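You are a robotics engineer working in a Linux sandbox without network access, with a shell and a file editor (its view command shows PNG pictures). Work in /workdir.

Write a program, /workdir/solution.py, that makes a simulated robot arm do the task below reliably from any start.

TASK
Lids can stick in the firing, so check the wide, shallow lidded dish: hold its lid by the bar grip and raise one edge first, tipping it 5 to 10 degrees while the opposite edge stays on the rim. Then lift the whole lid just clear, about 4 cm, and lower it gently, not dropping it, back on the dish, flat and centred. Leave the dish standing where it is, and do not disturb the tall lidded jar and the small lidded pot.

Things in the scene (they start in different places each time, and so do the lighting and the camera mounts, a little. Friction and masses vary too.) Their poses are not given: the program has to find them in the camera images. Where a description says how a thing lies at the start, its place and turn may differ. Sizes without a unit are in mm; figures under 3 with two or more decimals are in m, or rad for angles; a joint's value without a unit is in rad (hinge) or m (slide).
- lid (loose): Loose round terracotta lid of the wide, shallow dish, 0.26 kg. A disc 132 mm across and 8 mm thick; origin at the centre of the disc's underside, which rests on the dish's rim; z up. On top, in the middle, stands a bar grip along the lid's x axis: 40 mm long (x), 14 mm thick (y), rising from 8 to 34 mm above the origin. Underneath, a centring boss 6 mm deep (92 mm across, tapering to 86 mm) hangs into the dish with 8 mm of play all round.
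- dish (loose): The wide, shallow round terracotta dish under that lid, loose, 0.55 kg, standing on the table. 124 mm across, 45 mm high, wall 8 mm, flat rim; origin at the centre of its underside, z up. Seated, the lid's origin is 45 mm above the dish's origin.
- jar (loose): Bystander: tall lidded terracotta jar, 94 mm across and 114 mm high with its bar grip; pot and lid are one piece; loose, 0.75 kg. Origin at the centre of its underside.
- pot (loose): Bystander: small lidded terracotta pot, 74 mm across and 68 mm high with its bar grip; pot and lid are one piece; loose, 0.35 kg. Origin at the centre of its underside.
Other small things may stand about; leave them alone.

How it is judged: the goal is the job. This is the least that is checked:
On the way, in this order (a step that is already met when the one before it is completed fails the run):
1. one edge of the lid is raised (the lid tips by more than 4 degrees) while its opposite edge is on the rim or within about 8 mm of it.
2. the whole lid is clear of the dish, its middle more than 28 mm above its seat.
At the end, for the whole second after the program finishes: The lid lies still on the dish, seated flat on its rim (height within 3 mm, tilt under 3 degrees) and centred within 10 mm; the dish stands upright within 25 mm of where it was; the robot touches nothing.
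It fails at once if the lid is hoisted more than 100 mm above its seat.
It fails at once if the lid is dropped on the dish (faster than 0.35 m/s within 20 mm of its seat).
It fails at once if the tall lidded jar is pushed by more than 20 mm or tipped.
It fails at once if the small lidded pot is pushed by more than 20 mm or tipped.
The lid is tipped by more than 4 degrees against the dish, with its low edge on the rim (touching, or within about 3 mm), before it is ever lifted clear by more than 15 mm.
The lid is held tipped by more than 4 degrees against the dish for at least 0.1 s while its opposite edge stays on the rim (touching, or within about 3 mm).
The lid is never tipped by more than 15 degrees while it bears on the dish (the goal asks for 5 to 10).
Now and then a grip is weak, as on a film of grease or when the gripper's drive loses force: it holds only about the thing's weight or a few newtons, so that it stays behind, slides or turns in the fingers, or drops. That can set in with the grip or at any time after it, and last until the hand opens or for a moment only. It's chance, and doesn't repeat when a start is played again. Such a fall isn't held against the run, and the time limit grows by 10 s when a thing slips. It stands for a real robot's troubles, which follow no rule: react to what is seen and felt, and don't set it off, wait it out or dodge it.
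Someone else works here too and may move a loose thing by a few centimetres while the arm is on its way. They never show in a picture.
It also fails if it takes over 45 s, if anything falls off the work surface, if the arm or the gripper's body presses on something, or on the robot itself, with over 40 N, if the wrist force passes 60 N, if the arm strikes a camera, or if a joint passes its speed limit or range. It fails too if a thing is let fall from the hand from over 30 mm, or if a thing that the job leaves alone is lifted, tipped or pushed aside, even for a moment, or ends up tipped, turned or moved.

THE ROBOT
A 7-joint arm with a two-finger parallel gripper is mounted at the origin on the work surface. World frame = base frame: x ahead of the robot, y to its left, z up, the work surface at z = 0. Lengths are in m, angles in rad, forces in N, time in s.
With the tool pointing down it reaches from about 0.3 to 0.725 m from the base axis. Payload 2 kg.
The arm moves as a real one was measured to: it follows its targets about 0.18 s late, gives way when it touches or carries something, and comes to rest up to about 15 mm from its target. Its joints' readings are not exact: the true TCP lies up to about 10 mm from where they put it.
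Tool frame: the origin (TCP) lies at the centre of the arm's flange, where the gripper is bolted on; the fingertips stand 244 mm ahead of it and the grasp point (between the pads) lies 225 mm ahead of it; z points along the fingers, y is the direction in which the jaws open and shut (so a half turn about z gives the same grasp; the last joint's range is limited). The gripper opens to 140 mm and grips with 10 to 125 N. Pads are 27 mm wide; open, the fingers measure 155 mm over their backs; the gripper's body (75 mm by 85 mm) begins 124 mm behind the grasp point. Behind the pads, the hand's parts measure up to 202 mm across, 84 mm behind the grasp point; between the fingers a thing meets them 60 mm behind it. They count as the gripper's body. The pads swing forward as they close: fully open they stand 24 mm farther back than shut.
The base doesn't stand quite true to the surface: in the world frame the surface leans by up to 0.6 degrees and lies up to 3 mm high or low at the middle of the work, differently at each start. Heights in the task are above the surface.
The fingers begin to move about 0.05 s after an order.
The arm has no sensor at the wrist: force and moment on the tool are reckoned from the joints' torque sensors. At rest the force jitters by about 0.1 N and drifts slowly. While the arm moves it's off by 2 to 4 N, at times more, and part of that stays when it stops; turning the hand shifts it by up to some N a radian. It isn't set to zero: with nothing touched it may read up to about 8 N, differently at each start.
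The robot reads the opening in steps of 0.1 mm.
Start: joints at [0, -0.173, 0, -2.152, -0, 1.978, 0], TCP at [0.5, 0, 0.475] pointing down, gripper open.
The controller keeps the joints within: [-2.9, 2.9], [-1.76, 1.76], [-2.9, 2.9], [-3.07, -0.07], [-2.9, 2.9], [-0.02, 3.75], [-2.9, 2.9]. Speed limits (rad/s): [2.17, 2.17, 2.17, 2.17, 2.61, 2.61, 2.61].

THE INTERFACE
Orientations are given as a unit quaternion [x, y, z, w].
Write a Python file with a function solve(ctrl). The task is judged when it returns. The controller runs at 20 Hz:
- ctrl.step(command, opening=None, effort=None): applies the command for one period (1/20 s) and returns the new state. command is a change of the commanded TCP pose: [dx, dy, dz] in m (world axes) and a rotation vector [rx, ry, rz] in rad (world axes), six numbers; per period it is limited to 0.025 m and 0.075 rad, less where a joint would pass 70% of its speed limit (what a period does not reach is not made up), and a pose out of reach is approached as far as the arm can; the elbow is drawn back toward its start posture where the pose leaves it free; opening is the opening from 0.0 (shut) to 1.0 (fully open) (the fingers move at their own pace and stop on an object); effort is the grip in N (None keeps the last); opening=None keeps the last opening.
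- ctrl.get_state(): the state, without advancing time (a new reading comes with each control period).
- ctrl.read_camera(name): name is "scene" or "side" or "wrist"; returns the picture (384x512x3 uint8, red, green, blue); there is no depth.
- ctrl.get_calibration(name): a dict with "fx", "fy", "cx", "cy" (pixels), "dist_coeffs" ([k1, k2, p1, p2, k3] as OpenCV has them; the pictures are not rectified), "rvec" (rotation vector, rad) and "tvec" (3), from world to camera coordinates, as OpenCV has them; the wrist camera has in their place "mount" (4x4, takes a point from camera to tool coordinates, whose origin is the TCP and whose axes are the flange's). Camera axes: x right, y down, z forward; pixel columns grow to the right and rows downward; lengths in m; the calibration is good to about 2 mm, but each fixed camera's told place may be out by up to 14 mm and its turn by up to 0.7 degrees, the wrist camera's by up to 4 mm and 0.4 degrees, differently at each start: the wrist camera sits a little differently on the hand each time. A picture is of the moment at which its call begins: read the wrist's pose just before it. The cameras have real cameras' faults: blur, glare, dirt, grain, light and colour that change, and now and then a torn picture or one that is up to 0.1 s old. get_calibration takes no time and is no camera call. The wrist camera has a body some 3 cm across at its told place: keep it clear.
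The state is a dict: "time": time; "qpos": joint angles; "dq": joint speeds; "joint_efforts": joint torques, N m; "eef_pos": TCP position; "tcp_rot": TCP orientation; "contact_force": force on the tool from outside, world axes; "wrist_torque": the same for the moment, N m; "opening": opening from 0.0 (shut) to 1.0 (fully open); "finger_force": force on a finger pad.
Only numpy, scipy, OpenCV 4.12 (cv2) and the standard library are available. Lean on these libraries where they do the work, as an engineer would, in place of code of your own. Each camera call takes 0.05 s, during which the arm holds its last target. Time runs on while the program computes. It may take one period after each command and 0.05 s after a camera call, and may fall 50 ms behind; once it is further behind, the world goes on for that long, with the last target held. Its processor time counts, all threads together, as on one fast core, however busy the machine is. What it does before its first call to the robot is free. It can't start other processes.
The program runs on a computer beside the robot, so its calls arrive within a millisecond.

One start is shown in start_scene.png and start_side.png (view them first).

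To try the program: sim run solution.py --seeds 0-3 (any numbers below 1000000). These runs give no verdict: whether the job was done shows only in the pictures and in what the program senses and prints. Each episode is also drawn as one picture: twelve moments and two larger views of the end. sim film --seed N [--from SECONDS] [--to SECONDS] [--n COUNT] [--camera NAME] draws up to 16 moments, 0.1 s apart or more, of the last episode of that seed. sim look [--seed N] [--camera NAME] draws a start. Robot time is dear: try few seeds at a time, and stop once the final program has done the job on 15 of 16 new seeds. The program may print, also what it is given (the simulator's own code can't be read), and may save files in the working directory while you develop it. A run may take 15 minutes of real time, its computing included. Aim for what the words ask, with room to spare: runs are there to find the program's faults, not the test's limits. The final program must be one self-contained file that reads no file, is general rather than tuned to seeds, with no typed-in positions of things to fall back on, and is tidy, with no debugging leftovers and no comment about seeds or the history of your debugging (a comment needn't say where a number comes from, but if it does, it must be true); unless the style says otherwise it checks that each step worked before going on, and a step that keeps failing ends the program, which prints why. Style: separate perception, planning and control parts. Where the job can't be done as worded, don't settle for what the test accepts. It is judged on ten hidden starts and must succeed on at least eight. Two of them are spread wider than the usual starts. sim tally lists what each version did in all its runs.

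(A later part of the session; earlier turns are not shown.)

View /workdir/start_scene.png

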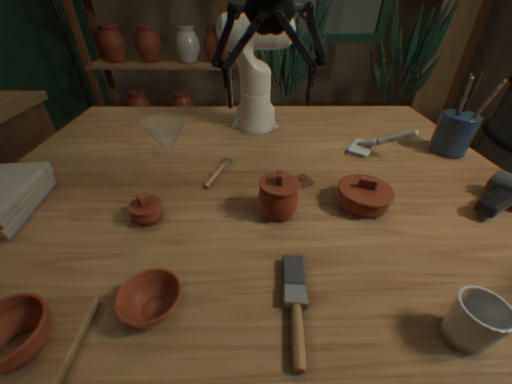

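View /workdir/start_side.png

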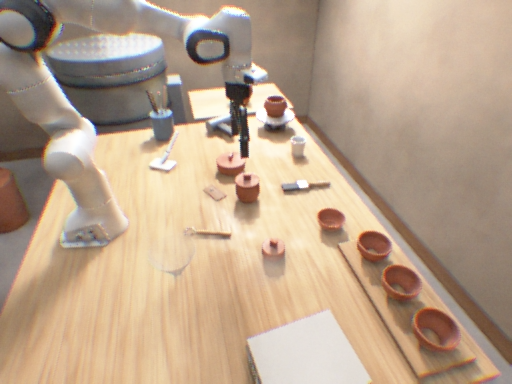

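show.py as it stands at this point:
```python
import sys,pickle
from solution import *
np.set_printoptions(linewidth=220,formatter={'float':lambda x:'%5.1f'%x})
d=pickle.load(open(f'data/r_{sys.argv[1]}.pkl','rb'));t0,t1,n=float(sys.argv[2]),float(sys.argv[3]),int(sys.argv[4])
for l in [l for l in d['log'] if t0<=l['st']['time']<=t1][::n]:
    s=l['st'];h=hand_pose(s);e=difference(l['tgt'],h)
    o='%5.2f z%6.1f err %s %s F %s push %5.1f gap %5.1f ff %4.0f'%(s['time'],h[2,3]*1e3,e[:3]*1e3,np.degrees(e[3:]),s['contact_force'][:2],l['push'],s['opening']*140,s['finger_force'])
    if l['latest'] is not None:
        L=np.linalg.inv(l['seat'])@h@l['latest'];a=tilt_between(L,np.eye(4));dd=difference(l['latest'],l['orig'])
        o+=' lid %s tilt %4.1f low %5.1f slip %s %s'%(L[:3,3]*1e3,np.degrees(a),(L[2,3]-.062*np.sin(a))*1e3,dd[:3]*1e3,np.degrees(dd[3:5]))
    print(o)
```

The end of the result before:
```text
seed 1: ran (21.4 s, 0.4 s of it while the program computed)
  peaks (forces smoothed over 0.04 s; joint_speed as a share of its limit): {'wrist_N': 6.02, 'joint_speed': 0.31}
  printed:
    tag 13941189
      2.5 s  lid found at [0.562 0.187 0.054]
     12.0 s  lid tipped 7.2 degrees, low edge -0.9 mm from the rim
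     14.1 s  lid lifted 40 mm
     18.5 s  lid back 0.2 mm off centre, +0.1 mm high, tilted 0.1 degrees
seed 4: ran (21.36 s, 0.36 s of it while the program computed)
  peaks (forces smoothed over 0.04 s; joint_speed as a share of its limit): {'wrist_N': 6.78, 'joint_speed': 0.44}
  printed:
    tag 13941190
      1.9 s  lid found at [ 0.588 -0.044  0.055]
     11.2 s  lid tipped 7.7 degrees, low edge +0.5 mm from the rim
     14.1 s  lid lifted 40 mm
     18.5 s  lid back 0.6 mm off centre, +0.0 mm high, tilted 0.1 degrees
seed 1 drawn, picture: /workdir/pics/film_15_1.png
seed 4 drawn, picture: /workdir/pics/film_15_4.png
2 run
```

```bash
cd /workdir; python3 show.py 13941189 2.5 20 3; python3 show.py 13941190 7.5 18 4
```

```bash
cd /workdir; sim film --seed 1 --from 8 --to 18.5 --n 12 --camera scene
```

View /workdir/pics/film_15_1.png

```text
 2.56 z 187.3 err [  1.6   2.0   0.7] [  0.3  -0.4   0.6] F [ -0.1  -1.8] push  -1.4 gap 140.0 ff    0
 2.71 z 187.6 err [  1.4   1.7  -3.6] [  0.4  -0.5  -0.9] F [ -0.1  -1.5] push  -1.5 gap 105.2 ff    0
 2.86 z 184.9 err [ -0.5   1.1 -11.2] [  0.3  -0.4  -4.1] F [  0.6  -2.7] push  -0.5 gap  67.7 ff    0
 3.01 z 174.1 err [ -1.4   1.7 -14.8] [  0.2  -0.2  -5.4] F [ -0.4  -2.0] push   1.3 gap  56.0 ff    0
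 3.16 z 157.2 err [  0.8   1.9 -14.3] [  0.2  -0.3  -5.4] F [  0.7  -4.8] push  -0.7 gap  56.0 ff    0
 3.31 z 138.5 err [  2.5   0.4 -11.7] [  0.0  -0.3  -4.7] F [ -1.6  -2.4] push  -0.9 gap  56.0 ff    0
 3.46 z 121.1 err [  2.1  -1.0  -8.0] [ -0.2  -0.3  -3.5] F [ -1.2  -3.9] push   0.2 gap  56.0 ff    0
 3.61 z 107.9 err [  1.1  -1.2  -3.6] [ -0.3  -0.3  -1.8] F [ -1.2  -2.9] push  -1.9 gap  56.0 ff    0
 3.76 z 100.8 err [  0.5  -0.3   1.3] [ -0.1  -0.1   0.2] F [ -1.9  -1.5] push  -3.4 gap  56.0 ff    0
 3.91 z 100.0 err [  0.2  -0.3   2.0] [ -0.0   0.0   1.0] F [ -2.2  -2.6] push   0.0 gap  56.0 ff    0
 4.06 z 100.1 err [  0.1  -0.6   2.0] [ -0.0   0.1   1.0] F [ -2.3  -2.5] push  -0.5 gap  56.0 ff    0
 4.21 z 100.1 err [  0.0  -0.4   2.0] [  0.0   0.1   1.0] F [ -2.0  -2.8] push  -1.2 gap  56.0 ff    0
 4.58 z 100.1 err [  0.0  -0.3   2.0] [  0.1   0.1   0.9] F [ -2.4  -2.9] push   0.1 gap  56.0 ff    0
 4.72 z 100.1 err [ -0.0  -0.2   0.3] [  0.1   0.1   1.1] F [ -2.8  -2.8] push   0.0 gap  56.0 ff    0
 4.88 z 100.1 err [ -0.2   0.3  -4.4] [  0.0   0.3   1.0] F [ -1.5  -3.4] push   1.9 gap  56.0 ff    0
 5.03 z  99.5 err [ -0.1   1.0 -10.2] [  0.0   0.5   0.9] F [ -0.9  -3.3] push   1.6 gap  56.0 ff    0
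 5.17 z  93.4 err [  1.2   1.9 -11.5] [  0.1   0.3   0.7] F [ -2.0  -3.2] push   1.7 gap  56.0 ff    0
 5.33 z  81.0 err [  1.4   1.6  -6.4] [  0.1   0.1   0.6] F [ -1.5  -2.4] push   1.5 gap  56.0 ff    0
 5.47 z  68.7 err [  1.2   1.1  -0.4] [  0.1   0.0   0.5] F [ -1.2  -3.2] push  -0.2 gap  56.0 ff    0
 5.62 z  62.8 err [  1.3   0.9   1.3] [  0.1  -0.0   0.2] F [ -3.1  -3.4] push   0.9 gap  56.0 ff    0
 5.78 z  62.4 err [  1.2   0.6   0.4] [  0.0   0.0  -0.0] F [ -1.9  -3.7] push   1.7 gap  56.0 ff    0
 5.92 z  62.4 err [  1.2   0.4   0.3] [  0.0   0.1  -0.2] F [ -2.3  -3.5] push   1.3 gap  56.0 ff    0
 6.29 z  62.4 err [  1.0   1.0   0.3] [  0.0   0.1  -0.8] F [ -3.1  -2.9] push   1.0 gap  56.0 ff    0
 6.44 z  62.5 err [  0.5   2.2   0.2] [  0.0   0.1  -3.0] F [ -2.4  -2.5] push   1.2 gap  56.0 ff    0
 6.59 z  63.2 err [ -0.6   2.8  -0.4] [  0.0   0.2  -2.6] F [ -0.4  -3.4] push   0.8 gap  56.0 ff    0
 6.74 z  63.6 err [ -1.0   1.0  -0.9] [  0.0   0.4  -0.8] F [ -1.4  -3.8] push   1.0 gap  56.0 ff    0
 6.89 z  63.1 err [ -0.9  -0.7  -0.3] [  0.0   0.4  -0.0] F [ -1.3  -2.8] push   0.6 gap  56.0 ff    0
 7.04 z  62.2 err [ -1.1  -0.3   0.6] [  0.1   0.3   0.1] F [  0.0  -3.5] push   0.5 gap  56.0 ff    0
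 7.34 z  62.4 err [ -1.6   0.8   0.4] [  0.1   0.3   0.2] F [ -2.1  -3.7] push   0.2 gap  56.0 ff    0
 7.49 z  62.4 err [ -1.5   0.8   0.4] [  0.1   0.2   0.2] F [ -2.8  -3.5] push   0.3 gap  45.6 ff    0
 7.64 z  62.3 err [ -1.0   1.0   0.5] [  0.2   0.1   0.2] F [ -1.4  -3.8] push   0.1 gap  35.1 ff    0
 7.79 z  62.3 err [ -0.7   0.9   0.5] [  0.2   0.1   0.2] F [ -0.8  -3.6] push   0.6 gap  24.6 ff    0
 7.94 z  62.7 err [ -0.7   0.3   0.1] [  0.2   0.1   0.2] F [ -0.8  -4.0] push  -0.7 gap  14.2 ff    3
 8.09 z  63.0 err [ -0.9   0.1  -0.2] [  0.1   0.1   0.2] F [ -0.6  -4.4] push   0.5 gap  11.0 ff   60
 8.24 z  63.0 err [ -0.9   0.1  -0.2] [  0.1   0.1   0.2] F [ -0.6  -4.5] push   0.7 gap  11.0 ff   60
 8.39 z  63.0 err [ -0.9   0.1  -0.2] [  0.1   0.1   0.2] F [ -0.4  -4.9] push   0.7 gap  11.0 ff   60
 8.69 z  63.0 err [ -0.6   0.3  -0.2] [  0.1   0.0   0.2] F [ -0.6  -4.9] push   0.8 gap  11.0 ff   60 lid [ -0.1  -1.8   0.1] tilt  0.1 low  -0.0 slip [  0.0   0.0   0.0] [  0.0   0.0]
 8.89 z  63.0 err [  0.4   1.0  -0.1] [  0.0  -0.0   0.1] F [ -0.5  -5.0] push   0.8 gap  11.0 ff   60 lid [ -0.1  -1.8   0.2] tilt  0.2 low  -0.1 slip [  0.0  -0.0   0.1] [  0.1   0.1]
 9.04 z  63.0 err [  1.1   1.4  -0.1] [ -0.1  -0.0   0.0] F [ -0.6  -4.9] push   0.7 gap  11.0 ff   60 lid [ -0.1  -1.8   0.2] tilt  0.2 low  -0.1 slip [  0.0  -0.0   0.1] [  0.1   0.1]
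 9.24 z  63.0 err [  1.0   1.4  -0.2] [  0.1  -0.1   0.0] F [ -0.6  -5.1] push   0.8 gap  11.0 ff   60 lid [ -0.1  -1.9   0.0] tilt  0.2 low  -0.2 slip [  0.0  -0.1  -0.0] [  0.2   0.1]
 9.39 z  63.0 err [  1.0   1.3  -0.3] [  0.4  -0.3   0.0] F [ -0.6  -5.1] push   0.7 gap  11.0 ff   60 lid [ -0.2  -1.8   0.0] tilt  0.2 low  -0.2 slip [  0.0  -0.1  -0.0] [  0.2   0.1]
 9.59 z  63.0 err [  1.1   0.2  -0.7] [  0.7  -0.7   0.2] F [ -0.9  -3.9] push   0.1 gap  11.0 ff   60 lid [ -0.8  -1.1   0.2] tilt  0.4 low  -0.2 slip [ -0.0  -0.1   0.1] [  0.1   0.0]
 9.79 z  63.3 err [ -0.7  -2.7  -1.2] [  0.6  -0.8   0.5] F [ -5.0  -5.5] push   2.2 gap  11.0 ff   60 lid [ -0.9   2.1   0.4] tilt  0.9 low  -0.5 slip [  0.0  -0.1   0.0] [ -0.0   0.0]
 9.94 z  63.5 err [ -1.5  -3.2  -0.6] [  0.9  -1.1   0.5] F [ -5.8  -5.2] push   3.9 gap  11.0 ff   60 lid [ -0.5   2.8   0.7] tilt  1.4 low  -0.9 slip [  0.0  -0.1   0.0] [ -0.0   0.0]
10.14 z  65.1 err [ -1.3  -3.2  -1.0] [  0.5  -0.9   0.3] F [ -3.0  -4.2] push   4.5 gap  11.0 ff   60 lid [ -0.7   2.3   2.3] tilt  2.4 low  -0.4 slip [ -0.1  -0.3   0.1] [ -0.5  -0.0]
10.29 z  66.3 err [ -1.1  -3.3  -1.4] [  0.3  -0.5   0.1] F [ -3.0  -2.9] push   2.5 gap  11.0 ff   60 lid [ -0.9   2.1   3.4] tilt  3.5 low  -0.4 slip [ -0.1  -0.3   0.1] [ -0.5  -0.0]
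10.49 z  67.5 err [ -0.8  -3.4  -1.5] [  0.2  -0.3   0.0] F [ -2.3  -1.0] push   3.9 gap  11.0 ff   60 lid [ -1.2   1.9   4.6] tilt  4.7 low  -0.5 slip [ -0.1  -0.3   0.1] [ -0.4   0.2]
10.69 z  68.5 err [ -1.1  -2.5  -1.9] [  0.0  -0.1  -0.0] F [ -2.6  -2.0] push   0.9 gap  11.0 ff   60 lid [ -0.5   1.3   5.4] tilt  5.6 low  -0.6 slip [ -0.2  -0.2   0.0] [ -0.5   0.0]
10.84 z  69.0 err [ -1.7  -1.2  -1.6] [  0.1  -0.1  -0.0] F [ -1.1  -1.4] push   1.8 gap  11.0 ff   60 lid [  0.6   0.3   5.9] tilt  6.2 low  -0.7 slip [ -0.2  -0.2   0.0] [ -0.5   0.0]
11.04 z  69.6 err [ -1.8   0.1  -1.6] [  0.1   0.0  -0.1] F [ -1.1  -1.1] push   0.5 gap  11.0 ff   60 lid [  1.5  -0.8   6.4] tilt  6.6 low  -0.8 slip [ -0.1  -0.1  -0.0] [ -0.6   0.2]
11.19 z  69.9 err [ -1.7   0.1  -1.7] [  0.0   0.2  -0.1] F [ -1.0  -1.9] push   1.3 gap  11.0 ff   60 lid [  1.4  -0.9   6.7] tilt  7.0 low  -0.8 slip [ -0.1  -0.1  -0.0] [ -0.6   0.2]
11.39 z  70.0 err [ -1.6   0.1  -1.8] [ -0.1   0.3  -0.1] F [ -0.5  -2.7] push   1.3 gap  11.0 ff   60 lid [  1.3  -1.0   6.8] tilt  7.2 low  -0.9 slip [ -0.1  -0.2  -0.0] [ -0.5   0.1]
11.59 z  70.0 err [ -1.5   0.1  -1.8] [ -0.1   0.3  -0.1] F [ -0.6  -3.0] push   1.5 gap  11.0 ff   60 lid [  1.3  -1.0   6.8] tilt  7.2 low  -1.0 slip [ -0.1  -0.1  -0.0] [ -0.5   0.1]
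11.74 z  70.0 err [ -1.5   0.1  -1.8] [ -0.1   0.3  -0.1] F [ -0.3  -2.8] push   1.5 gap  11.0 ff   60 lid [  1.3  -1.0   6.8] tilt  7.2 low  -1.0 slip [ -0.1  -0.1  -0.0] [ -0.5   0.1]
12.09 z  70.0 err [ -1.5   0.1  -1.8] [ -0.1   0.3  -0.1] F [ -0.4  -3.0] push   1.8 gap  11.0 ff   60 lid [  1.3  -1.0   6.9] tilt  7.2 low  -1.0 slip [ -0.1  -0.2   0.1] [ -0.5   0.1]
12.24 z  70.0 err [ -1.5   0.2  -0.8] [ -0.3   0.4  -0.1] F [ -0.5  -3.1] push   1.8 gap  11.0 ff   60 lid [  1.3  -1.0   6.8] tilt  7.2 low  -1.0 slip [ -0.1  -0.2   0.1] [ -0.5   0.1]
12.44 z  70.0 err [ -1.1   0.4   3.2] [ -1.0   0.8  -0.1] F [ -0.2  -4.3] push   1.5 gap  11.0 ff   60 lid [  1.0  -1.1   6.9] tilt  7.2 low  -0.9 slip [ -0.1  -0.2   0.1] [ -0.5   0.1]
12.59 z  69.2 err [  4.7   1.9   8.3] [ -1.5   0.4  -0.3] F [ -0.9  -2.7] push  -2.1 gap  11.0 ff   59 lid [ -3.3  -5.1   6.2] tilt  6.5 low  -0.9 slip [ -0.1  -0.2   0.1] [ -0.5   0.1]
12.79 z  72.8 err [ 10.2   2.6  11.6] [ -1.5  -0.1  -0.9] F [ -2.2  -4.3] push  -5.6 gap  11.0 ff   59 lid [ -7.7  -8.5  10.0] tilt  5.8 low   3.8 slip [ -0.1  -0.3   0.2] [  0.5  -0.1]
12.99 z  88.2 err [  6.5  -0.3   1.5] [ -0.7   0.1  -0.5] F [ -1.4  -5.3] push  -3.4 gap  11.0 ff   59 lid [ -5.8  -3.7  25.3] tilt  3.6 low  21.4 slip [ -0.1  -0.1   0.1] [  0.1   0.1]
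13.14 z  97.6 err [  3.9  -1.3  -1.4] [ -1.0   0.5  -0.3] F [ -2.0  -3.7] push  -3.1 gap  11.0 ff   59 lid [ -4.0  -1.2  34.7] tilt  2.7 low  31.8 slip [ -0.1  -0.1   0.1] [  0.1   0.1]
13.34 z  99.0 err [  2.6   0.5   1.9] [ -0.7   0.2  -0.0] F [ -1.0  -3.5] push  -3.1 gap  11.0 ff   59 lid [ -2.1  -1.8  36.2] tilt  1.3 low  34.9 slip [ -0.1  -0.1   0.1] [  0.1  -0.0]
13.49 z  98.8 err [  1.3   0.5   3.9] [ -0.3  -0.1  -0.0] F [ -1.4  -2.6] push  -2.7 gap  11.0 ff   59 lid [ -1.0  -1.1  36.0] tilt  0.4 low  35.6 slip [ -0.1  -0.1   0.1] [  0.1  -0.0]
13.69 z 102.0 err [ -0.9  -1.6   0.8] [ -0.0  -0.1  -0.0] F [ -1.6  -2.3] push  -3.6 gap  11.0 ff   59 lid [ -0.2   1.8  39.3] tilt  0.1 low  39.2 slip [ -0.1  -0.0   0.1] [  0.1  -0.1]
13.89 z 103.0 err [ -1.6  -1.3  -0.1] [  0.0  -0.1   0.0] F [ -2.0  -2.3] push  -5.3 gap  11.0 ff   59 lid [  0.6   1.8  40.2] tilt  0.0 low  40.1 slip [ -0.1  -0.0   0.1] [  0.1  -0.1]
14.19 z 103.0 err [ -1.8  -0.4  -0.3] [  0.1  -0.1   0.1] F [ -1.6  -2.3] push  -4.1 gap  11.0 ff   59 lid [  1.2   1.3  40.2] tilt  0.1 low  40.1 slip [ -0.1  -0.0   0.1] [  0.0  -0.0]
14.34 z 103.0 err [ -1.8  -0.5  -2.5] [  0.1  -0.1   0.1] F [ -1.8  -2.3] push  -4.1 gap  11.0 ff   59 lid [  1.2   1.3  40.2] tilt  0.1 low  40.1 slip [ -0.1  -0.0   0.1] [  0.0  -0.0]
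14.54 z 101.9 err [ -1.4  -0.4  -7.3] [  0.1  -0.2   0.1] F [ -1.2  -1.9] push  -3.4 gap  11.0 ff   59 lid [  0.9   1.0  39.1] tilt  0.1 low  39.0 slip [ -0.1  -0.0   0.0] [  0.1  -0.2]
14.74 z  94.2 err [  0.7   0.3  -5.2] [  0.2  -0.6   0.1] F [ -0.8  -3.6] push  -2.9 gap  11.0 ff   59 lid [ -0.5  -0.8  31.5] tilt  0.4 low  31.1 slip [ -0.1  -0.1   0.2] [  0.3  -0.1]
14.89 z  85.8 err [  0.4   0.1  -4.4] [  0.2  -0.4   0.0] F [ -2.4  -2.7] push  -3.4 gap  11.0 ff   59 lid [ -0.3  -0.5  23.1] tilt  0.2 low  22.9 slip [ -0.1  -0.1   0.2] [  0.3  -0.1]
15.09 z  77.0 err [ -0.2   0.1  -1.5] [  0.1  -0.2   0.0] F [ -1.3  -4.7] push  -2.6 gap  11.0 ff   59 lid [  0.2  -0.0  14.2] tilt  0.2 low  14.0 slip [ -0.1  -0.0   0.1] [  0.1   0.1]
15.24 z  74.1 err [  0.1   0.2  -1.0] [  0.1  -0.1   0.0] F [ -1.1  -2.8] push  -4.8 gap  11.0 ff   59 lid [ -0.0  -0.2  11.3] tilt  0.1 low  11.2 slip [ -0.1  -0.0   0.1] [  0.1   0.1]
15.44 z  73.4 err [ -0.0  -0.0  -0.6] [  0.0  -0.0   0.0] F [ -0.7  -3.3] push  -3.4 gap  11.0 ff   59 lid [ -0.0  -0.0  10.7] tilt  0.1 low  10.5 slip [ -0.0  -0.1   0.1] [  0.2  -0.0]
15.64 z  73.1 err [ -0.0   0.1  -0.2] [  0.0   0.0   0.0] F [ -1.8  -4.1] push  -4.3 gap  11.0 ff   59 lid [ -0.0  -0.2  10.3] tilt  0.2 low  10.1 slip [ -0.1  -0.1   0.1] [  0.2   0.1]
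15.79 z  72.9 err [  0.1   0.2  -0.5] [  0.0  -0.0   0.0] F [ -2.0  -3.6] push  -4.1 gap  11.0 ff   59 lid [ -0.0  -0.3  10.1] tilt  0.2 low   9.9 slip [ -0.1  -0.1   0.1] [  0.2   0.1]
15.99 z  72.3 err [  0.0   0.1  -1.7] [  0.0   0.0   0.0] F [ -3.1  -3.8] push  -3.6 gap  11.0 ff   59 lid [ -0.0  -0.2   9.5] tilt  0.2 low   9.3 slip [ -0.1  -0.1   0.1] [  0.2   0.1]
16.14 z  70.6 err [  0.0   0.1  -2.0] [  0.0   0.0   0.0] F [ -1.7  -4.8] push  -3.3 gap  11.0 ff   59 lid [ -0.1  -0.2   7.8] tilt  0.2 low   7.6 slip [ -0.1  -0.1   0.1] [  0.2   0.1]
16.34 z  67.2 err [  0.1   0.1  -1.5] [  0.0  -0.0   0.0] F [ -1.3  -3.9] push  -2.8 gap  11.0 ff   59 lid [ -0.0  -0.2   4.4] tilt  0.1 low   4.3 slip [ -0.0  -0.0   0.1] [  0.1   0.0]
16.54 z  64.0 err [ -0.0   0.1  -0.5] [  0.0  -0.0   0.0] F [ -1.9  -2.5] push  -2.5 gap  11.0 ff   59 lid [ -0.0  -0.1   1.2] tilt  0.2 low   1.0 slip [ -0.1  -0.1   0.1] [  0.2   0.0]
16.69 z  63.0 err [ -0.2   0.0  -1.9] [  0.0   0.0   0.0] F [ -3.2  -3.1] push  -0.2 gap  11.0 ff   59 lid [  0.1   0.0   0.3] tilt  0.2 low   0.0 slip [ -0.1  -0.1   0.1] [  0.2   0.0]
16.89 z  63.0 err [ -0.2  -0.0  -3.1] [  0.0   0.0   0.0] F [ -3.6  -3.3] push   1.3 gap  11.0 ff   60 lid [  0.1   0.0   0.2] tilt  0.3 low  -0.2 slip [ -0.1  -0.1   0.1] [  0.3   0.1]
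17.04 z  63.0 err [ -0.2   0.0  -3.1] [  0.0   0.0   0.0] F [ -4.2  -3.7] push   2.1 gap  11.0 ff   60 lid [  0.1   0.0   0.2] tilt  0.3 low  -0.2 slip [ -0.1  -0.1   0.1] [  0.3   0.1]
17.24 z  63.0 err [ -0.2  -0.0  -3.1] [  0.0   0.0   0.0] F [ -4.1  -3.3] push   2.3 gap  11.0 ff   60 lid [  0.1   0.0   0.2] tilt  0.3 low  -0.1 slip [ -0.1  -0.1   0.2] [  0.2   0.2]
17.54 z  63.0 err [ -0.0  -0.0  -0.0] [  0.0   0.0  -0.0] F [ -4.2  -3.4] push   2.4 gap  11.0 ff   60 lid [  0.1   0.0   0.2] tilt  0.3 low  -0.1 slip [ -0.1  -0.1   0.1] [  0.3   0.1]
17.69 z  63.2 err [ -0.9  -0.3  -0.2] [ -0.0   0.1  -0.0] F [ -2.3  -2.9] push  -1.2 gap  19.8 ff    0 lid [  0.7   0.7   0.4] tilt  0.4 low  -0.0 slip [ -0.1  -0.1   0.1] [  0.3   0.1]
17.84 z  63.4 err [ -1.4  -0.5  -0.4] [ -0.1   0.2  -0.0] F [ -1.8  -1.2] push   0.3 gap  31.8 ff    0 lid [  1.1   1.2   0.6] tilt  0.5 low   0.0 slip [ -0.1  -0.1   0.1] [  0.3   0.1]
17.99 z  63.4 err [ -1.4  -0.5  -0.4] [ -0.1   0.2  -0.0] F [ -2.4  -1.7] push   0.2 gap  43.8 ff    0 lid [  1.1   1.2   0.6] tilt  0.5 low   0.0 slip [ -0.1  -0.1   0.1] [  0.3   0.1]
18.14 z  63.3 err [ -1.4  -0.5  -0.3] [ -0.1   0.2  -0.0] F [ -2.0  -2.3] push   0.5 gap  55.8 ff    0 lid [  1.1   1.2   0.6] tilt  0.5 low   0.0 slip [ -0.1  -0.1   0.1] [  0.3   0.1]
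18.29 z  63.3 err [ -1.4  -0.4  -0.3] [ -0.1   0.2  -0.0] F [ -1.9  -2.6] push   0.8 gap  56.0 ff    0 lid [  1.1   1.1   0.6] tilt  0.5 low   0.0 slip [ -0.1  -0.1   0.1] [  0.3   0.1]
18.65 z  63.3 err [ -1.4  -0.4   1.6] [ -0.0   0.2  -0.0] F [ -2.2  -2.8] push   1.0 gap  56.0 ff    0
18.80 z  63.8 err [ -1.5  -0.4  10.6] [  0.0   0.3  -0.0] F [ -0.9  -3.0] push  -0.5 gap  56.0 ff    0
18.95 z  70.6 err [  0.1   0.5  19.1] [  0.2   0.3   0.0] F [ -0.7  -4.6] push  -2.5 gap  56.0 ff    0
19.10 z  90.5 err [  0.9   1.5  18.3] [  0.5   0.3   0.1] F [ -1.6  -2.1] push  -1.5 gap  56.0 ff    0
19.25 z 118.1 err [ -0.4   2.0  11.5] [  0.7   0.5   0.2] F [ -0.7  -2.3] push  -1.0 gap  56.0 ff    0
19.40 z 141.5 err [ -0.6   2.9   8.4] [  0.9   0.7   0.3] F [ -1.2  -4.8] push  -0.2 gap  56.0 ff    0
19.55 z 157.4 err [  0.5   2.3  10.4] [  0.8   0.4   0.6] F [ -0.5  -3.3] push  -0.0 gap  56.0 ff    0
19.70 z 170.5 err [  0.6   0.4  10.5] [  0.5   0.1   0.5] F [ -2.7  -4.2] push  -0.8 gap  56.0 ff    0
19.85 z 183.4 err [ -0.6  -0.1   4.2] [  0.2   0.0   0.2] F [ -0.4  -4.4] push  -1.6 gap  56.0 ff    0
20.00 z 191.3 err [ -1.0   0.2  -3.3] [  0.1   0.1   0.1] F [ -1.0  -3.2] push  -0.8 gap  56.0 ff    0
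 7.50 z  63.0 err [ -1.0   0.1  -0.1] [  0.1   0.2   0.0] F [  1.7  -1.3] push   0.1 gap  11.3 ff   59
 7.85 z  63.0 err [ -1.0   0.1  -0.1] [  0.1   0.1   0.0] F [  2.2  -1.2] push  -0.3 gap  11.3 ff   59 lid [  0.0   0.1   0.3] tilt  0.5 low  -0.3 slip [  0.0   0.0   0.0] [  0.0   0.0]
 8.05 z  63.0 err [ -0.4   0.0  -0.2] [ -0.1  -0.2   0.0] F [  2.3  -1.0] push  -0.4 gap  11.3 ff   59 lid [  0.0   0.1   0.3] tilt  0.5 low  -0.3 slip [  0.0   0.0   0.0] [  0.0   0.0]
 8.30 z  63.0 err [  0.0  -0.0  -0.3] [ -0.1  -0.5  -0.0] F [  2.2  -0.7] push   0.0 gap  11.3 ff   59 lid [  0.0   0.1   0.2] tilt  0.5 low  -0.4 slip [  0.0  -0.0  -0.1] [  0.0  -0.1]
 8.55 z  63.1 err [ -0.2  -0.0  -0.5] [ -0.2  -0.9   0.0] F [  1.0  -0.7] push   0.2 gap  11.3 ff   59 lid [  0.1  -0.1   0.3] tilt  0.6 low  -0.4 slip [  0.0  -0.0  -0.1] [  0.1  -0.1]
 8.80 z  63.1 err [ -0.9  -0.0  -1.0] [ -0.2  -1.3  -0.0] F [ -2.4  -1.6] push   4.7 gap  11.3 ff   60 lid [  0.2  -0.5   0.4] tilt  0.4 low  -0.0 slip [  0.0   0.0   0.0] [  0.2  -0.1]
 9.05 z  64.6 err [ -0.9  -0.4  -2.7] [ -0.0  -0.7  -0.0] F [ -3.5  -1.5] push   4.3 gap  11.3 ff   60 lid [  0.6  -0.3   1.7] tilt  1.1 low   0.5 slip [  0.0   0.2  -0.1] [  0.2   0.1]
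 9.25 z  66.0 err [ -1.0  -0.5  -2.7] [ -0.1  -0.6   0.0] F [ -2.7   0.0] push   4.4 gap  11.3 ff   60 lid [  0.7  -0.1   3.1] tilt  2.4 low   0.5 slip [  0.0   0.2  -0.1] [  0.2   0.1]
 9.50 z  67.4 err [ -1.2  -0.6  -2.8] [ -0.1  -0.6   0.1] F [ -2.6  -0.1] push   3.5 gap  11.3 ff   60 lid [  0.8  -0.1   4.5] tilt  3.7 low   0.4 slip [  0.0   0.1  -0.2] [  0.2  -0.1]
 9.75 z  68.9 err [ -1.3  -0.8  -2.9] [ -0.1  -0.5   0.1] F [ -1.2  -0.2] push   1.9 gap  11.3 ff   60 lid [  1.0   0.1   5.9] tilt  5.0 low   0.5 slip [  0.0   0.1  -0.1] [  0.2   0.0]
10.00 z  70.1 err [ -1.3  -0.9  -3.2] [ -0.1  -0.2   0.1] F [ -1.2   0.9] push   1.3 gap  11.3 ff   60 lid [  1.2   0.4   7.2] tilt  6.3 low   0.5 slip [  0.0   0.1  -0.1] [  0.1   0.1]
10.25 z  71.0 err [ -1.2  -1.1  -3.5] [ -0.1   0.1   0.1] F [ -1.6   1.6] push   2.1 gap  11.3 ff   60 lid [  1.3   0.7   8.2] tilt  7.3 low   0.3 slip [  0.0   0.1  -0.1] [ -0.0   0.1]
10.45 z  71.4 err [ -1.1  -1.0  -3.6] [ -0.0   0.2   0.0] F [ -2.2   0.9] push   2.3 gap  11.3 ff   60 lid [  1.2   0.8   8.6] tilt  7.7 low   0.3 slip [  0.0   0.1  -0.1] [ -0.0   0.1]
10.70 z  71.5 err [ -0.7   0.3  -3.7] [  0.0   0.2   0.1] F [ -1.1   1.5] push   1.6 gap  11.3 ff   60 lid [ -0.2   0.8   8.6] tilt  7.8 low   0.2 slip [  0.0   0.1  -0.1] [ -0.1   0.0]
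10.95 z  71.5 err [ -0.7   0.3  -3.7] [  0.0   0.2   0.1] F [ -1.4   1.8] push   1.5 gap  11.3 ff   60 lid [ -0.2   0.8   8.6] tilt  7.8 low   0.2 slip [  0.0   0.1  -0.1] [ -0.1   0.1]
11.35 z  71.5 err [ -0.7   0.3  -3.6] [  0.0   0.2   0.1] F [ -1.4   1.7] push   1.5 gap  11.3 ff   60 lid [ -0.2   0.8   8.7] tilt  7.7 low   0.4 slip [  0.0   0.0  -0.0] [  0.0   0.0]
11.60 z  71.6 err [ -0.5   0.4  -1.1] [  0.2   0.8   0.1] F [ -1.0   1.5] push   0.8 gap  11.3 ff   60 lid [ -0.2   0.8   8.7] tilt  7.7 low   0.3 slip [  0.0   0.0  -0.1] [ -0.0   0.0]
11.80 z  70.6 err [  5.9   2.3   6.6] [  0.6   1.0   0.2] F [  0.3  -0.6] push  -3.2 gap  11.3 ff   59 lid [ -3.5   6.3   7.7] tilt  6.6 low   0.5 slip [  0.0   0.0  -0.1] [ -0.0   0.0]
12.05 z  79.9 err [  9.6   5.2   6.0] [  1.3   0.7   0.5] F [ -0.6  -1.8] push  -4.5 gap  11.3 ff   59 lid [ -7.4   8.7  16.8] tilt  5.0 low  11.4 slip [ -0.0  -0.1  -0.2] [ -0.3  -0.1]
12.30 z  95.4 err [  2.5   3.1  -1.0] [  0.9   1.1   0.3] F [  0.7  -2.1] push  -3.0 gap  11.3 ff   59 lid [ -3.7   1.7  32.5] tilt  3.3 low  28.9 slip [ -0.0  -0.1  -0.1] [ -0.2   0.1]
12.55 z  96.6 err [  1.0   0.6   4.1] [  0.4   0.4   0.0] F [ -0.2  -0.8] push  -4.6 gap  11.3 ff   59 lid [ -0.8   0.9  33.8] tilt  1.2 low  32.6 slip [ -0.0  -0.1  -0.0] [ -0.2  -0.0]
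12.80 z 101.4 err [ -1.2   0.7   1.3] [  0.2  -0.0   0.0] F [ -1.3  -2.8] push  -4.1 gap  11.3 ff   59 lid [ -0.5  -1.4  38.6] tilt  0.3 low  38.2 slip [ -0.0  -0.1  -0.0] [ -0.2   0.0]
13.00 z 103.8 err [ -2.1   0.8  -1.1] [  0.1  -0.1   0.0] F [ -1.1  -1.2] push  -3.6 gap  11.3 ff   59 lid [ -0.3  -2.3  41.0] tilt  0.2 low  40.8 slip [ -0.0  -0.1  -0.0] [ -0.2   0.0]
13.25 z 103.6 err [ -1.9   0.7  -0.9] [  0.0  -0.1   0.0] F [ -0.9  -0.6] push  -3.1 gap  11.3 ff   59 lid [ -0.3  -2.1  40.7] tilt  0.2 low  40.5 slip [ -0.1  -0.1  -0.1] [ -0.3  -0.0]
13.50 z 103.6 err [ -1.9   0.5  -0.8] [  0.0  -0.1   0.0] F [ -1.0  -0.4] push  -3.4 gap  11.3 ff   59 lid [ -0.1  -2.0  40.8] tilt  0.1 low  40.7 slip [ -0.1  -0.1  -0.0] [ -0.2  -0.0]
13.75 z 103.6 err [ -1.9   0.4  -0.8] [  0.0  -0.1   0.0] F [ -0.7  -0.2] push  -3.5 gap  11.3 ff   59 lid [ -0.0  -2.0  40.7] tilt  0.2 low  40.5 slip [ -0.1  -0.0  -0.1] [ -0.3  -0.1]
14.15 z 102.4 err [ -0.5   0.3   0.4] [ -0.0  -0.3   0.0] F [ -0.1  -1.6] push  -3.1 gap  11.3 ff   59 lid [ -0.2  -0.6  39.6] tilt  0.1 low  39.5 slip [ -0.1  -0.1  -0.0] [ -0.2  -0.1]
14.35 z 102.2 err [ -0.2   0.2  -1.8] [ -0.0  -0.3   0.0] F [  0.0  -0.6] push  -3.3 gap  11.3 ff   59 lid [ -0.3  -0.3  39.4] tilt  0.1 low  39.3 slip [ -0.1  -0.1  -0.0] [ -0.2  -0.1]
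14.60 z  98.8 err [  1.6  -0.2  -6.1] [ -0.0  -0.3   0.0] F [  0.6  -2.2] push  -2.6 gap  11.3 ff   59 lid [ -0.4   1.5  36.0] tilt  0.1 low  35.9 slip [ -0.0  -0.1  -0.0] [ -0.2  -0.0]
14.85 z  88.3 err [  1.4  -0.8  -5.2] [ -0.1  -0.1  -0.1] F [ -1.2  -0.6] push  -3.6 gap  11.3 ff   59 lid [  0.2   1.3  25.7] tilt  0.1 low  25.6 slip [ -0.0  -0.1   0.1] [ -0.1  -0.0]
15.10 z  77.1 err [  0.5  -1.2  -1.8] [ -0.1  -0.1  -0.1] F [ -0.1  -2.6] push  -4.0 gap  11.3 ff   59 lid [  1.0   0.6  14.3] tilt  0.2 low  14.1 slip [ -0.0  -0.1  -0.0] [ -0.1  -0.1]
15.35 z  72.7 err [ -0.3  -0.9   0.1] [ -0.1  -0.0  -0.1] F [ -0.4  -1.3] push  -3.8 gap  11.3 ff   59 lid [  1.0  -0.2   9.7] tilt  0.2 low   9.5 slip [ -0.0  -0.1  -0.2] [ -0.2  -0.0]
15.55 z  72.5 err [ -0.4  -0.5   0.3] [ -0.1   0.0  -0.0] F [ -0.4  -1.4] push  -3.1 gap  11.3 ff   59 lid [  0.6  -0.3   9.6] tilt  0.2 low   9.3 slip [ -0.0  -0.1  -0.2] [ -0.2  -0.0]
15.80 z  72.5 err [ -0.3  -0.5  -0.2] [ -0.1  -0.0  -0.0] F [ -0.5  -1.1] push  -2.5 gap  11.3 ff   59 lid [  0.5  -0.2   9.6] tilt  0.3 low   9.3 slip [ -0.0  -0.0  -0.1] [ -0.3   0.1]
16.05 z  71.7 err [  0.1  -0.6  -1.9] [ -0.1   0.0  -0.0] F [ -0.6  -1.1] push  -3.3 gap  11.3 ff   59 lid [  0.5   0.1   8.8] tilt  0.3 low   8.5 slip [ -0.0  -0.0  -0.1] [ -0.3   0.1]
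16.30 z  68.7 err [  0.6  -0.7  -2.5] [ -0.1   0.0  -0.0] F [ -2.0  -2.8] push  -4.4 gap  11.3 ff   59 lid [  0.5   0.6   5.9] tilt  0.3 low   5.6 slip [ -0.0  -0.1  -0.1] [ -0.2  -0.1]
16.55 z  63.9 err [  0.2  -0.6  -0.5] [ -0.1  -0.0  -0.0] F [ -0.1   0.1] push  -3.7 gap  11.3 ff   59 lid [  0.6   0.3   1.2] tilt  0.2 low   0.9 slip [  0.0  -0.0   0.0] [ -0.3   0.2]
16.75 z  63.5 err [  0.1  -0.7  -2.9] [ -0.1   0.0  -0.0] F [ -0.8   0.3] push   0.3 gap  11.3 ff   59 lid [  0.6   0.1   0.8] tilt  0.3 low   0.5 slip [  0.0  -0.0   0.0] [ -0.3   0.2]
17.00 z  63.5 err [  0.1  -0.7  -3.7] [ -0.1   0.0  -0.0] F [ -0.9   0.3] push   0.4 gap  11.3 ff   59 lid [  0.6   0.3   0.7] tilt  0.0 low   0.7 slip [ -0.0   0.1  -0.0] [  0.0   0.1]
17.40 z  63.5 err [ -0.0  -0.0  -0.0] [ -0.0   0.0  -0.0] F [ -1.0   0.2] push   1.5 gap  11.3 ff   59 lid [  0.6   0.2   0.7] tilt  0.1 low   0.6 slip [ -0.0   0.0   0.0] [  0.1   0.0]
17.60 z  63.5 err [ -0.3  -0.0  -0.0] [  0.0   0.1  -0.0] F [ -0.5  -0.3] push  -0.5 gap  15.8 ff    0 lid [  0.6  -0.1   0.8] tilt  0.1 low   0.7 slip [ -0.0   0.0   0.0] [  0.1   0.0]
17.80 z  64.0 err [ -2.0   0.2  -0.5] [  0.0   0.3   0.0] F [  0.3  -0.7] push  -1.1 gap  31.8 ff    0 lid [  0.9  -1.8   1.2] tilt  0.3 low   0.9 slip [ -0.0   0.0   0.0] [  0.1   0.0]
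18.00 z  64.0 err [ -2.0   0.2  -0.5] [  0.0   0.3   0.0] F [ -0.0  -0.7] push  -0.8 gap  47.8 ff    0 lid [  0.9  -1.8   1.2] tilt  0.3 low   0.9 slip [ -0.0   0.0   0.0] [  0.1   0.0]
```

```text
picture: /workdir/pics/part_0_1.png
```

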